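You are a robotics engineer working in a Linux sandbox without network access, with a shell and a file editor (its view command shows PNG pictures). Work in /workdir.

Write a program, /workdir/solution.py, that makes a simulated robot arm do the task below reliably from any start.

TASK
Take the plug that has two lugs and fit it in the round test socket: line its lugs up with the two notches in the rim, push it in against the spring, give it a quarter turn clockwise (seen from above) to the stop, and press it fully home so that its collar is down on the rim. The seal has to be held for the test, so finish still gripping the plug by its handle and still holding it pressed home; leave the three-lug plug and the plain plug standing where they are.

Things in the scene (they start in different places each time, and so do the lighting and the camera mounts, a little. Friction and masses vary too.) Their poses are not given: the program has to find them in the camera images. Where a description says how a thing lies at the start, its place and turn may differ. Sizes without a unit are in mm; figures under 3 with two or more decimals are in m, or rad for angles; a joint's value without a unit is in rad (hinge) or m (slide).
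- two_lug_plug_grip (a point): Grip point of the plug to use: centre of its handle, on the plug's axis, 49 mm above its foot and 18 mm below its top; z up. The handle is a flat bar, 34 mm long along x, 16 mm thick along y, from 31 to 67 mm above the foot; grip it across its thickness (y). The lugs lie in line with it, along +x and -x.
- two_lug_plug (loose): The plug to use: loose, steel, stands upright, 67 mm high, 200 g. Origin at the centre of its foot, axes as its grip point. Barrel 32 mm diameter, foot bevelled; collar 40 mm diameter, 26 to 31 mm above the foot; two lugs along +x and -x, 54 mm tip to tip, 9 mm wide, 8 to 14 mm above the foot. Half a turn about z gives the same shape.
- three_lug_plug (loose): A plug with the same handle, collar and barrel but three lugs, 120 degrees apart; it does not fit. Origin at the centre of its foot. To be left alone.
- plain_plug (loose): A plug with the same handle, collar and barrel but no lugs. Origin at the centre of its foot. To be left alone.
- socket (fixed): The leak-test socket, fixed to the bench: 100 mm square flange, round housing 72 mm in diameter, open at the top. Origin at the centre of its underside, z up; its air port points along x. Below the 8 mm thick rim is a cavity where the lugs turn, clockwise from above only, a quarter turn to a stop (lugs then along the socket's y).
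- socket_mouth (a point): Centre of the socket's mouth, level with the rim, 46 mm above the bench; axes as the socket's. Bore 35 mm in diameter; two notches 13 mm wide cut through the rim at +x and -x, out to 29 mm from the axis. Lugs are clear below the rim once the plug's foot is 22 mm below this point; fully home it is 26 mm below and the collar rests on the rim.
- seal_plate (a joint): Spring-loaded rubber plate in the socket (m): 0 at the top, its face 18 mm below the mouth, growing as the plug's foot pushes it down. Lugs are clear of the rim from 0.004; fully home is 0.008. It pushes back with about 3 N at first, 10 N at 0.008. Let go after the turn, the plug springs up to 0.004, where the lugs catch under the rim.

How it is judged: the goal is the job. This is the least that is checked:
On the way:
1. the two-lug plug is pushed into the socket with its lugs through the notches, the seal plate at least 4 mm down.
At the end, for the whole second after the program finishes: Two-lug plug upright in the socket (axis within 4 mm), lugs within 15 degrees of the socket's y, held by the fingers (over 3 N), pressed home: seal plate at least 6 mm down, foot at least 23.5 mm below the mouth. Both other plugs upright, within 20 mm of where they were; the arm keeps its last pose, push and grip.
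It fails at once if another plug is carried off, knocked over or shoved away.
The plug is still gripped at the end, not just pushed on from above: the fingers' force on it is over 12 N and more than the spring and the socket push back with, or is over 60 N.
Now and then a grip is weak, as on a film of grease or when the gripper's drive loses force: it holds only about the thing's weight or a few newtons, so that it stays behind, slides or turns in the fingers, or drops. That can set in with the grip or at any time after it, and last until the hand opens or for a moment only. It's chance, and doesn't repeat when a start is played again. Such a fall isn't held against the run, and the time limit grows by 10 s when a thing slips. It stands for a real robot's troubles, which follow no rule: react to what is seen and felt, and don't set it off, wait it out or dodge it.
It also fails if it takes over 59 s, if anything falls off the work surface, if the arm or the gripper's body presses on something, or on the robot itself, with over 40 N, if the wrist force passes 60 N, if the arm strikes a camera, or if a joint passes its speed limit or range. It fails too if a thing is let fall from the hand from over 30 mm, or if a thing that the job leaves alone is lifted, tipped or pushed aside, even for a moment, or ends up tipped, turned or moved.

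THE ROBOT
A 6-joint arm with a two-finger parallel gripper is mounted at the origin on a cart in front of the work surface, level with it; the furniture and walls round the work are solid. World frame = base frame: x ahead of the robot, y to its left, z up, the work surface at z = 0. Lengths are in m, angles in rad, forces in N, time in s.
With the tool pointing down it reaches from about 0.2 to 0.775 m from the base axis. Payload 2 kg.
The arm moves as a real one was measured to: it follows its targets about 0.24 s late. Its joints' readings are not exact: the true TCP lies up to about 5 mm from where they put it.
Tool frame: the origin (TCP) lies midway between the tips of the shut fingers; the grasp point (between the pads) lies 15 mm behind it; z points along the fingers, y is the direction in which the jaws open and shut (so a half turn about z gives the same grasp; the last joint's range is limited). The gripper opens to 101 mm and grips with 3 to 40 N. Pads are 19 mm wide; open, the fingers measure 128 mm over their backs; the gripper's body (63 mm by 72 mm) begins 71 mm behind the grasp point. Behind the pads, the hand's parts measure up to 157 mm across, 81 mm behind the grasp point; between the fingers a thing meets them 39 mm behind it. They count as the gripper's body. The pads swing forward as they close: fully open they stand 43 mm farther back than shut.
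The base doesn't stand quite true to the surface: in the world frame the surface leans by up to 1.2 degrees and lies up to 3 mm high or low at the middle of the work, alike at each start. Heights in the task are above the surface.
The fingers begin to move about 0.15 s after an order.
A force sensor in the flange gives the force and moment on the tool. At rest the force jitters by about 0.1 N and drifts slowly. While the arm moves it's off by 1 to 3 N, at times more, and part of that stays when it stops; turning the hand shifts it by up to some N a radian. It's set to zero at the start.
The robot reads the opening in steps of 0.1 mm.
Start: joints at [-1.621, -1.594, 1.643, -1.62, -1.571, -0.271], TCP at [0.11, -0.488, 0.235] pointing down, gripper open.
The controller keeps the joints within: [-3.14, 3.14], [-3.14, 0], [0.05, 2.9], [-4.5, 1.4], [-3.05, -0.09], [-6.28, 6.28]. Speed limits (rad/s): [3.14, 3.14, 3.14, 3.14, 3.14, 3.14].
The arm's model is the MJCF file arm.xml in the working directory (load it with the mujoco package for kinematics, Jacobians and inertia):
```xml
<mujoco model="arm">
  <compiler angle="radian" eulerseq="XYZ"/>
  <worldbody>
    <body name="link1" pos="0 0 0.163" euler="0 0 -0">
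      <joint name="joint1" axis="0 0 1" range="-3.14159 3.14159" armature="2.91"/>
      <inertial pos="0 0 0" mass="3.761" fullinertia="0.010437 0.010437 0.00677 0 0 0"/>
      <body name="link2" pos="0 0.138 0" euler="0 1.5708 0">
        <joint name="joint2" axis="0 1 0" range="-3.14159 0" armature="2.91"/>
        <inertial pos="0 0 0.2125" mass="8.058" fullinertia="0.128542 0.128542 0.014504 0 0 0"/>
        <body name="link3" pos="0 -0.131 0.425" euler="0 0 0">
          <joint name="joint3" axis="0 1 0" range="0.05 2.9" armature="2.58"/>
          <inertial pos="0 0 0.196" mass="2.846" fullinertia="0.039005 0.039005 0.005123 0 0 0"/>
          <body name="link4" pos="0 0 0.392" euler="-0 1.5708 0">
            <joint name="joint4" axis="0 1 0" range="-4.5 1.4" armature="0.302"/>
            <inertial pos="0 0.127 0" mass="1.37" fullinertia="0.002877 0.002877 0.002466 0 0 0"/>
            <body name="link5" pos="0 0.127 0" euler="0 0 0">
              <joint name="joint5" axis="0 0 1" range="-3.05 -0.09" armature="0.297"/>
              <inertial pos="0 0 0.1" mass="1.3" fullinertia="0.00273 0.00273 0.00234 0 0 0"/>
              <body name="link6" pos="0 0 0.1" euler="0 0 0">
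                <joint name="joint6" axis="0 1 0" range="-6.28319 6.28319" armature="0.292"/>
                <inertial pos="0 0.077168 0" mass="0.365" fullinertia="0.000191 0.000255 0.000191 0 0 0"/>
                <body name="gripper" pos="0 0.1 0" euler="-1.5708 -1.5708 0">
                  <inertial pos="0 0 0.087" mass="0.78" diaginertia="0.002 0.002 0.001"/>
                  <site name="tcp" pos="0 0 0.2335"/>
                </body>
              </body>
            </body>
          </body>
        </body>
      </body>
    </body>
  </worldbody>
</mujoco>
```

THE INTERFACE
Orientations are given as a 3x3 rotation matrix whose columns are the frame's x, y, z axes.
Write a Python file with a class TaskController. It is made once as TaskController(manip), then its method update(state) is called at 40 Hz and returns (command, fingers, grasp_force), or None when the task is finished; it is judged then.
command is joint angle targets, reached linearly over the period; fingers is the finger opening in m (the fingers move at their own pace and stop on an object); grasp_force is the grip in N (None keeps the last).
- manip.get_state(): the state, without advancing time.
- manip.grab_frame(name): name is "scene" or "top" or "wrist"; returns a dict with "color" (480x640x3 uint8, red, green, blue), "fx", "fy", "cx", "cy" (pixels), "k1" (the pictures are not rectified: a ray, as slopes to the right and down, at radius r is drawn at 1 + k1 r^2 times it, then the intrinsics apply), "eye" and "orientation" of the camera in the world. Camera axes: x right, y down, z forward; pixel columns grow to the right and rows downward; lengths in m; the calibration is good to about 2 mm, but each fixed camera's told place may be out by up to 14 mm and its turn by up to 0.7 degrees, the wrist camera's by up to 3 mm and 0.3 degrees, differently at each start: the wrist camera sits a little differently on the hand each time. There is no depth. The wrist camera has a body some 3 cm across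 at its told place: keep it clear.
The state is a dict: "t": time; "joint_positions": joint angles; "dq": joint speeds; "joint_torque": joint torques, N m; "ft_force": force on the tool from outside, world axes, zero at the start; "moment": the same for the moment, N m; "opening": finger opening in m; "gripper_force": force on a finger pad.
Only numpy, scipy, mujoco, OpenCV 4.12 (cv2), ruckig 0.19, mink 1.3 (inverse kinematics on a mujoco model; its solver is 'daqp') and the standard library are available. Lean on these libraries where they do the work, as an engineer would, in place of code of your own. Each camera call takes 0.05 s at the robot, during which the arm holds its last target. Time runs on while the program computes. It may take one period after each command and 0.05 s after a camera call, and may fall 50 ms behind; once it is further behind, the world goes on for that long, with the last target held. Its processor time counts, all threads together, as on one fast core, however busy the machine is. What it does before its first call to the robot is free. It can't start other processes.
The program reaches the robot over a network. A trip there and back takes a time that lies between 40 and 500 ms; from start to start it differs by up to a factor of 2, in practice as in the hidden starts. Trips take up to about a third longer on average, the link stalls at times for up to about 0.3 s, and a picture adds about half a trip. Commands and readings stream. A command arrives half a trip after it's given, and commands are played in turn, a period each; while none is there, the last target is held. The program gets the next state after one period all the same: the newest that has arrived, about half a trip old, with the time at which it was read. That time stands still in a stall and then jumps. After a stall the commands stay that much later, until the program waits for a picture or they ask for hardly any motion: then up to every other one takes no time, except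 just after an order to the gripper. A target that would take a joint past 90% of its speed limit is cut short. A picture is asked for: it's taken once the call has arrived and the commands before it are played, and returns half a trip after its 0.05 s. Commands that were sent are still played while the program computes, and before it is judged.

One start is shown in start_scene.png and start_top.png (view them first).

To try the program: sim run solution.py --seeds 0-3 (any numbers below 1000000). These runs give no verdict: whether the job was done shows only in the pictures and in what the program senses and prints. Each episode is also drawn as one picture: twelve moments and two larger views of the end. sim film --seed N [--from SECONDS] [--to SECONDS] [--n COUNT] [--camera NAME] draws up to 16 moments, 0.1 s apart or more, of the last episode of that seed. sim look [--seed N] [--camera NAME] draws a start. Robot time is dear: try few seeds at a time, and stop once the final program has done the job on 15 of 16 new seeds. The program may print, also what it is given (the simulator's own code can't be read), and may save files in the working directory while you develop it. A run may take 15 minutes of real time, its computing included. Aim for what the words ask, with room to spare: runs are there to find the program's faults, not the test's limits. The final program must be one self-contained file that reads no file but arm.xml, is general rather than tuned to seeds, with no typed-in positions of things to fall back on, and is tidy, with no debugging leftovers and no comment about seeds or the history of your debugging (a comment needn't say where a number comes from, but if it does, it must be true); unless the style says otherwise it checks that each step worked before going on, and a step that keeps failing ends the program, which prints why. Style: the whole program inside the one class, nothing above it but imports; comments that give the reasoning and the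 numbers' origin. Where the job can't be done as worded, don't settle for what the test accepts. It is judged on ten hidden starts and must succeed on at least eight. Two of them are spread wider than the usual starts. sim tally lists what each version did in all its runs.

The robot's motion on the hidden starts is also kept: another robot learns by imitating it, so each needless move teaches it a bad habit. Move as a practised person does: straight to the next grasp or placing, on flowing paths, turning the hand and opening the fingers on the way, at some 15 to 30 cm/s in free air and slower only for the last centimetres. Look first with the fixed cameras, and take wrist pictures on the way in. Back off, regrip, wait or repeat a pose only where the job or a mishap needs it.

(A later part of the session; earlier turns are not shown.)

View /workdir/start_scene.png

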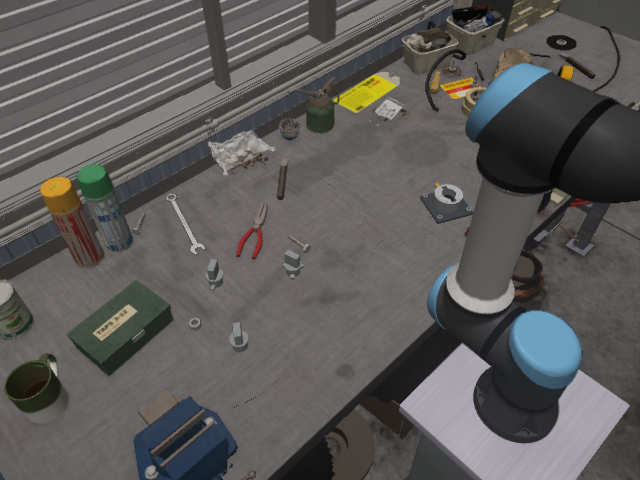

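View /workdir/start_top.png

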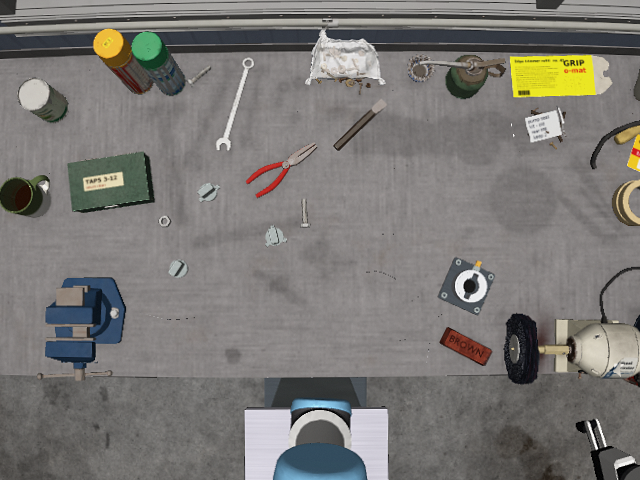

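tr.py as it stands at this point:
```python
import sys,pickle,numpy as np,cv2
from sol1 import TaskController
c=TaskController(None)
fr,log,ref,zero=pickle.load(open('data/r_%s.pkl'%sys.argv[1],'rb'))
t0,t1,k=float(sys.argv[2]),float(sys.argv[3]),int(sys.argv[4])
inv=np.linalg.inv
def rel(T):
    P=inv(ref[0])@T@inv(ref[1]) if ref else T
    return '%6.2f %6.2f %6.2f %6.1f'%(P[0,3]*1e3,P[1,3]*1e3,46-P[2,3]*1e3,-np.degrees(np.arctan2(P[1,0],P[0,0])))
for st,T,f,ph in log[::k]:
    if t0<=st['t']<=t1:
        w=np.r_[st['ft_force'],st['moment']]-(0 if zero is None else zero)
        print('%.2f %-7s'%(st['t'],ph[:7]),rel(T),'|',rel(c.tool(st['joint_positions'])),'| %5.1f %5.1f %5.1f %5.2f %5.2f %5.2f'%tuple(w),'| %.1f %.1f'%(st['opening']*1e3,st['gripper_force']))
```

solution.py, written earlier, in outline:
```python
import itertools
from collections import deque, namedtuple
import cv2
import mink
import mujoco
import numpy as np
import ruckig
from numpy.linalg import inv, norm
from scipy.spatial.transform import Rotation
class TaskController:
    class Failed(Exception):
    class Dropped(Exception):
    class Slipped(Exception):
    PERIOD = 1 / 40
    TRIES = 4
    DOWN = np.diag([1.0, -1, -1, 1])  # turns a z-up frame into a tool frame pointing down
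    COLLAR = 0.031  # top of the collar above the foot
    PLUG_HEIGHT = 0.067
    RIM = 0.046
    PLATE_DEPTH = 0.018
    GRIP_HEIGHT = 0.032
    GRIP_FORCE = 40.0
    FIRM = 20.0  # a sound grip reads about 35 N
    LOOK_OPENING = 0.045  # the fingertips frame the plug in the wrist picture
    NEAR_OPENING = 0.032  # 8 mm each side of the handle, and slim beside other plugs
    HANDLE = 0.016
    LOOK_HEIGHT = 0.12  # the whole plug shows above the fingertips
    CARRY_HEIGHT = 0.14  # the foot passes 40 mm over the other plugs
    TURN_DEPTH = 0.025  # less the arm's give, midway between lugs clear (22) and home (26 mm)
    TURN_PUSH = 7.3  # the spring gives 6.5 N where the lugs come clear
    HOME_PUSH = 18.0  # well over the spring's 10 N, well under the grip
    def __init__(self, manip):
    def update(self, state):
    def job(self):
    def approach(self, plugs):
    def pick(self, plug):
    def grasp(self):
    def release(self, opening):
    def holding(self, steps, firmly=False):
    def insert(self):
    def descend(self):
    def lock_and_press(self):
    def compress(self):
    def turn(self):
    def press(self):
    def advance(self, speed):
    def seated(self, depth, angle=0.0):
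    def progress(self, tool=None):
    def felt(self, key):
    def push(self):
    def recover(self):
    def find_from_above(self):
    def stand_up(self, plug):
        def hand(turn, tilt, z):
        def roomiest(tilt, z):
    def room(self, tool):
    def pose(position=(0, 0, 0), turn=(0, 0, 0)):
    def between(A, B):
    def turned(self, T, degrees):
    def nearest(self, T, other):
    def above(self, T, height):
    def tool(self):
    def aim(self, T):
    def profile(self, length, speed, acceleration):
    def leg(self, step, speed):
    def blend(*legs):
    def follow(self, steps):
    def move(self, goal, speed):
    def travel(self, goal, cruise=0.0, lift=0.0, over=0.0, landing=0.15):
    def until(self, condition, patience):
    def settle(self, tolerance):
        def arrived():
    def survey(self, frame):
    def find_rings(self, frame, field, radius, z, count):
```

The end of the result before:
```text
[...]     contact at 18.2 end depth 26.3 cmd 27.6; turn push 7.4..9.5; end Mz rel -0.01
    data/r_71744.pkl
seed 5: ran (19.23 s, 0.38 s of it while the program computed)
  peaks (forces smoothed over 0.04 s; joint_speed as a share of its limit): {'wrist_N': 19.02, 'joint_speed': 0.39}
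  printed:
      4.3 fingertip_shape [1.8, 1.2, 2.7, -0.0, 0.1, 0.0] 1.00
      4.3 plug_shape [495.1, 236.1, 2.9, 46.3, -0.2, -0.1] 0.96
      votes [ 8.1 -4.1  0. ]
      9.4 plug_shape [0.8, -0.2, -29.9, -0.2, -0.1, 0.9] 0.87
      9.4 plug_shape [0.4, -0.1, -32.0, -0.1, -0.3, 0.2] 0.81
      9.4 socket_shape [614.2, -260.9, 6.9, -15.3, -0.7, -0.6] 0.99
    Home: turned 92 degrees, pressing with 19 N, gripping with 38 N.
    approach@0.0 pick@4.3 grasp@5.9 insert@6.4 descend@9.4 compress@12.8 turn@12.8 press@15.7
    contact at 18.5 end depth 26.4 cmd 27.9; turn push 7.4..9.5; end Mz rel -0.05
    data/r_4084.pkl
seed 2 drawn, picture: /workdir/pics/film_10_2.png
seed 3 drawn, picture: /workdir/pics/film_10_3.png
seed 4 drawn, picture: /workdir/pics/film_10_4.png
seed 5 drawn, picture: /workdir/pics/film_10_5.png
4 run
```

```bash
cd /workdir; python tr.py 63466 15.2 30 5; python tr.py 63466 6 7 3;python tr.py 98252 15 30 5
cat > ov.py <<'E'
import sys,pickle,numpy as np,cv2
from solution import TaskController
c=TaskController(None); tiles=[]
for id in sys.argv[1:]:
    fr=pickle.load(open(f'data/r_{id}.pkl','rb'))[0]; fits=pickle.load(open(f'data/r_{id}.pkl.fits','rb'))
    for i in sorted({f[0] for f in fits}):
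        o=np.array([200,120]); im=cv2.resize(fr[i]['color'][120:340,200:420,::-1],None,fx=2.2,fy=2.2,interpolation=cv2.INTER_CUBIC)
        for n,(C,T) in {f[2]:(f[1],f[3]) for f in fits if f[0]==i}.items():
            for u in c.outline(c.seen_from(fr[i],C),getattr(c,n),T)[1]: cv2.circle(im,tuple(((u-o+.5)*2.2-.5).round().astype(int).tolist()),0,(0,0,255) if 'plug' in n else (0,255,0))
        tiles.append(im)
while len(tiles)%4: tiles.append(tiles[0]*0)
cv2.imwrite('pics/m.png',np.vstack([np.hstack(tiles[i:i+4]) for i in range(0,len(tiles),4)]))
E
python ov.py 98252 63466 71744 4084
```

View /workdir/pics/m.png

```text
15.21 turn      0.00  -0.00  25.50   92.7 |   0.18  -0.43  25.12   90.0 |  -1.1  -1.1   8.6 -0.18  0.36  0.04 | 15.1 37.0
15.33 turn      0.00   0.00  25.50   93.4 |   0.18  -0.43  25.12   90.5 |  -0.8  -1.0   8.4 -0.18  0.37  0.03 | 15.1 37.0
15.45 turn      0.00   0.00  25.50   94.2 |   0.18  -0.43  25.12   90.9 |  -0.9  -1.3   8.5 -0.18  0.35  0.04 | 15.1 37.0
15.57 turn      0.00   0.00  25.50   94.9 |   0.18  -0.43  25.12   91.6 |  -0.6  -1.4   8.0 -0.18  0.36  0.03 | 15.1 37.0
15.70 turn      0.00   0.00  25.50   95.7 |   0.24  -0.45  25.10   92.3 |   0.9  -1.4   7.8 -0.26  0.05  0.18 | 15.1 36.8
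15.82 press     0.00  -0.00  25.76   91.2 |   0.37  -0.46  25.07   93.0 |   1.6  -2.0   7.5 -0.32 -0.23  0.36 | 15.1 37.0
15.96 press    -0.00  -0.00  26.02   91.2 |   0.38  -0.46  25.07   93.8 |   1.2  -1.9   7.7 -0.37 -0.20  0.73 | 15.1 38.2
16.08 press     0.00  -0.00  26.28   91.2 |   0.37  -0.46  25.07   94.5 |   0.8  -1.8   7.0 -0.39 -0.14  1.00 | 15.1 40.7
16.21 press    -0.00  -0.00  26.55   91.2 |   0.38  -0.47  25.09   93.5 |   0.7  -1.5   8.9 -0.20 -0.09  0.53 | 15.1 37.0
16.32 press     0.00  -0.00  26.77   91.2 |   0.39  -0.44  25.22   92.3 |   0.4  -0.8   8.6 -0.05 -0.13 -0.02 | 15.1 37.0
16.46 press     0.00   0.00  27.00   91.2 |   0.40  -0.42  25.47   91.6 |   0.4  -0.7   8.9  0.00 -0.17 -0.04 | 15.1 37.0
16.57 press    -0.00  -0.00  27.22   91.2 |   0.40  -0.42  25.68   91.4 |   0.5  -0.4   9.0  0.03 -0.15 -0.04 | 15.1 37.0
16.71 press     0.00  -0.00  27.45   91.2 |   0.41  -0.41  25.99   91.2 |   0.2  -0.6   9.1  0.06 -0.13 -0.04 | 15.1 37.1
16.83 press    -0.00  -0.00  27.67   91.2 |   0.41  -0.41  26.34   91.2 |   0.1  -0.3   9.2  0.09 -0.10 -0.04 | 15.1 37.1
16.96 press     0.00  -0.00  27.89   91.2 |   0.42  -0.43  26.66   91.2 |  -0.1  -0.1   9.8  0.11 -0.07 -0.05 | 15.1 37.2
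17.07 press    -0.00  -0.00  28.10   91.2 |   0.41  -0.42  26.92   91.2 |  -0.0  -0.0  10.0  0.14 -0.05 -0.05 | 15.1 37.2
17.21 press     0.00  -0.00  28.27   91.2 |   0.45  -0.49  27.06   91.2 |  -1.1   0.9  15.0  0.55  0.45 -0.04 | 15.1 38.4
17.34 press     0.00  -0.00  28.33   91.2 |   0.50  -0.56  27.13   91.2 |  -2.6   2.2  19.7  0.93  0.96 -0.04 | 15.1 39.5
17.47 press     0.00  -0.00  28.28   91.2 |   0.53  -0.61  27.18   91.2 |  -4.2   3.3  23.7  1.32  1.44 -0.05 | 15.1 40.3
17.58 press    -0.00  -0.00  28.13   91.2 |   0.55  -0.64  27.21   91.2 |  -4.8   3.7  25.7  1.50  1.69 -0.06 | 15.1 40.9
17.71 press     0.00   0.00  27.93   91.2 |   0.55  -0.64  27.21   91.2 |  -4.9   4.0  26.0  1.55  1.75 -0.05 | 15.1 41.0
17.81 press     0.00  -0.00  27.74   91.2 |   0.55  -0.64  27.20   91.2 |  -4.5   3.7  24.5  1.41  1.59 -0.05 | 15.1 40.7
17.96 press     0.00   0.00  27.59   91.2 |   0.53  -0.61  27.15   91.2 |  -3.0   2.3  20.8  1.02  1.12 -0.05 | 15.1 39.9
18.08 press     0.00  -0.00  27.54   91.2 |   0.51  -0.58  27.10   91.2 |  -1.7   1.3  17.1  0.65  0.69 -0.04 | 15.1 39.0
18.19 press     0.00   0.00  27.58   91.2 |   0.49  -0.55  27.05   91.2 |  -0.7   0.6  14.3  0.42  0.39 -0.03 | 15.1 38.4
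18.33 press     0.00  -0.00  27.69   91.2 |   0.46  -0.51  27.01   91.2 |  -0.1   0.4  12.4  0.24  0.16 -0.02 | 15.1 37.9
18.46 press     0.00  -0.00  27.83   91.2 |   0.46  -0.50  27.00   91.2 |   0.0   0.2  11.9  0.21  0.11 -0.02 | 15.1 37.8
18.59 press     0.00  -0.00  27.98   91.2 |   0.46  -0.51  27.02   91.2 |  -0.3   0.4  13.1  0.31  0.23 -0.03 | 15.1 38.0
18.71 press    -0.00  -0.00  28.10   91.2 |   0.47  -0.53  27.06   91.2 |  -1.0   0.9  15.0  0.50  0.47 -0.03 | 15.1 38.6
18.83 press     0.00  -0.00  28.16   91.2 |   0.49  -0.56  27.10   91.2 |  -1.4   1.5  17.6  0.73  0.74 -0.03 | 15.1 39.2
18.96 press     0.00   0.00  28.16   91.2 |   0.51  -0.59  27.14   91.2 |  -2.7   2.3  20.4  0.98  1.06 -0.03 | 15.1 39.8
19.08 press     0.00  -0.00  28.09   91.2 |   0.52  -0.61  27.16   91.2 |  -3.3   2.6  22.3  1.16  1.28 -0.03 | 15.1 40.2
19.20 press     0.00  -0.00  27.98   91.2 |   0.53  -0.62  27.17   91.2 |  -3.4   2.8  22.8  1.23  1.38 -0.04 | 15.1 40.3
19.32 press     0.00   0.00  27.86   91.2 |   0.53  -0.62  27.17   91.2 |  -3.4   2.7  22.5  1.18  1.32 -0.04 | 15.1 40.2
19.45 press     0.00   0.00  27.75   91.2 |   0.53  -0.61  27.15   91.2 |  -2.8   2.1  20.7  1.00  1.12 -0.03 | 15.1 39.9
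19.57 press    -0.00  -0.00  27.70   91.2 |   0.51  -0.59  27.12   91.2 |  -2.2   1.7  18.5  0.82  0.87 -0.04 | 15.1 39.4
19.71 press     0.00   0.00  27.69   91.2 |   0.50  -0.57  27.09   91.2 |  -1.2   1.0  16.2  0.58  0.59 -0.03 | 15.1 38.8
19.83 press    -0.00  -0.00  27.75   91.2 |   0.49  -0.55  27.06   91.2 |  -0.7   0.6  14.8  0.44  0.41 -0.03 | 15.1 38.5
19.96 press     0.00  -0.00  27.83   91.2 |   0.49  -0.54  27.05   91.2 |  -0.5   0.4  14.2  0.38  0.34 -0.03 | 15.1 38.3
20.08 press     0.00  -0.00  27.93   91.2 |   0.48  -0.54  27.06   91.2 |  -0.7   0.7  14.6  0.41  0.36 -0.04 | 15.1 38.4
20.22 press     0.00  -0.00  28.01   91.2 |   0.48  -0.55  27.08   91.2 |  -1.1   0.9  15.6  0.51  0.49 -0.03 | 15.1 38.6
20.33 press     0.00  -0.00  28.06   91.2 |   0.49  -0.57  27.10   91.2 |  -1.7   1.3  17.3  0.65  0.69 -0.03 | 15.1 39.0
20.46 press     0.00  -0.00  28.07   91.2 |   0.50  -0.58  27.12   91.2 |  -1.9   1.8  18.7  0.84  0.89 -0.03 | 15.1 39.4
20.58 press     0.00   0.00  28.04   91.2 |   0.52  -0.60  27.14   91.2 |  -2.6   2.2  20.4  0.97  1.06 -0.04 | 15.1 39.8
6.00 grasp   311.88 367.40  43.83  -60.1 | 311.86 367.35  38.10  -60.1 |  -3.6  -1.6   1.9 -0.02  0.05  0.01 | 32.0 0.0
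6.08 grasp   311.88 367.40  43.83  -60.1 | 311.85 367.36  40.61  -60.1 |  -3.0  -1.7   2.4 -0.01  0.04  0.01 | 32.0 0.0
6.15 grasp   311.88 367.40  43.83  -60.1 | 311.85 367.38  42.06  -60.1 |  -3.1  -1.5   2.4 -0.02  0.03  0.01 | 32.0 0.0
6.22 grasp   311.88 367.40  43.83  -60.1 | 311.85 367.39  42.80  -60.1 |  -3.4  -1.7   2.7 -0.02  0.04  0.01 | 32.0 0.0
6.29 grasp   311.88 367.40  43.83  -60.1 | 311.87 367.38  43.26  -60.1 |  -2.9  -1.6   2.6 -0.02  0.02  0.01 | 27.9 0.0
6.37 grasp   311.88 367.40  43.83  -60.1 | 311.86 367.39  43.53  -60.1 |  -3.0  -1.6   2.6 -0.02  0.02  0.01 | 18.5 0.1
6.45 grasp   311.88 367.40  43.83  -60.1 | 312.21 367.38  43.20  -60.1 |  -3.8  -1.9   7.9 -0.10  0.20  0.01 | 15.1 37.8
6.52 insert  311.88 367.39  43.39  -60.1 | 312.22 367.38  43.21  -60.1 |  -4.1  -2.0   8.0 -0.11  0.28  0.00 | 15.1 37.8
6.60 insert  311.89 367.37  40.29  -60.1 | 312.23 367.39  43.21  -60.1 |  -4.2  -1.8   8.4 -0.13  0.34  0.01 | 15.1 37.8
6.67 insert  311.92 367.31  32.45  -60.1 | 312.23 367.39  43.21  -60.1 |  -4.2  -2.0   8.4 -0.14  0.35  0.01 | 15.1 37.9
6.75 insert  311.97 367.22  19.57  -60.1 | 312.22 367.37  43.18  -60.1 |  -3.3  -1.7   6.6 -0.10  0.12  0.01 | 15.1 37.6
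6.83 insert  312.03 367.09   2.56  -60.1 | 311.91 367.37  42.99  -60.1 |  -3.3  -1.8  -0.3 -0.02  0.06  0.02 | 15.1 35.6
6.90 insert  312.10 366.95 -16.08  -60.1 | 311.53 367.36  41.18  -60.1 |  -3.0  -1.7  -1.2 -0.03  0.04  0.01 | 15.1 35.6
6.97 insert  312.08 366.71 -33.99  -60.1 | 311.50 367.32  36.15  -60.1 |  -3.0  -1.7  -1.3 -0.03  0.04  0.02 | 15.1 35.6
15.03 turn      0.00   0.00  25.00   92.0 |   0.34  -0.08  24.45   89.0 |  -3.2  -1.1   9.3  0.16  0.60  0.06 | 15.1 36.4
15.16 turn      0.00   0.00  25.00   92.8 |   0.34  -0.07  24.45   90.1 |  -3.5  -0.6   9.2  0.17  0.61  0.07 | 15.1 36.4
15.28 turn      0.00  -0.00  25.00   93.5 |   0.34  -0.07  24.45   91.0 |  -3.3  -0.8   9.3  0.17  0.62  0.07 | 15.1 36.4
15.41 turn      0.00   0.00  25.00   94.3 |   0.31  -0.06  24.46   91.8 |  -3.1  -0.7   9.9  0.24  0.74  0.12 | 15.1 36.4
15.53 turn      0.00  -0.00  25.00   95.0 |   0.14  -0.03  24.49   92.6 |  -5.2   0.2  10.6  0.51  1.22  0.22 | 15.1 36.6
15.66 press     0.00  -0.00  25.18   91.4 |   0.11  -0.03  24.49   93.3 |  -5.2   0.0  10.6  0.46  1.30  0.58 | 15.1 37.0
15.77 press     0.00  -0.00  25.36   91.4 |   0.10  -0.03  24.49   93.9 |  -5.3   0.1  11.0  0.43  1.33  0.85 | 15.1 38.1
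15.90 press     0.00  -0.00  25.54   91.4 |   0.13  -0.03  24.51   93.0 |  -5.0   0.6  11.3  0.52  1.32  0.38 | 15.1 36.7
16.03 press     0.00   0.00  25.71   91.4 |   0.19  -0.03  24.68   92.1 |  -4.0  -0.4  10.2  0.42  0.87  0.03 | 15.1 36.4
16.16 press    -0.00  -0.00  25.90   91.4 |   0.27  -0.02  24.82   91.7 |  -3.5  -0.3   9.8  0.37  0.70  0.01 | 15.1 36.4
16.27 press     0.00   0.00  26.10   91.4 |   0.32  -0.03  24.90   91.5 |  -3.8  -0.7  11.4  0.41  0.88  0.01 | 15.1 36.7
16.40 press     0.00   0.00  26.25   91.4 |   0.37  -0.04  24.95   91.4 |  -4.2  -0.2  13.2  0.48  1.12  0.02 | 15.1 37.0
16.53 press     0.00   0.00  26.36   91.4 |   0.44  -0.07  24.99   91.4 |  -5.3   0.1  15.8  0.59  1.45  0.02 | 15.1 37.3
16.66 press     0.00  -0.00  26.41   91.4 |   0.49  -0.07  25.03   91.4 |  -5.9   0.5  17.9  0.71  1.73  0.03 | 15.1 37.6
16.78 press     0.00  -0.00  26.41   91.4 |   0.52  -0.09  25.06   91.4 |  -6.9   0.3  19.4  0.79  1.96  0.04 | 15.1 37.8
16.79 press     0.00   0.00  26.37   91.4 |   0.53  -0.09  25.07   91.4 |  -6.8   0.4  19.5  0.80  1.98  0.04 | 15.1 37.8
```

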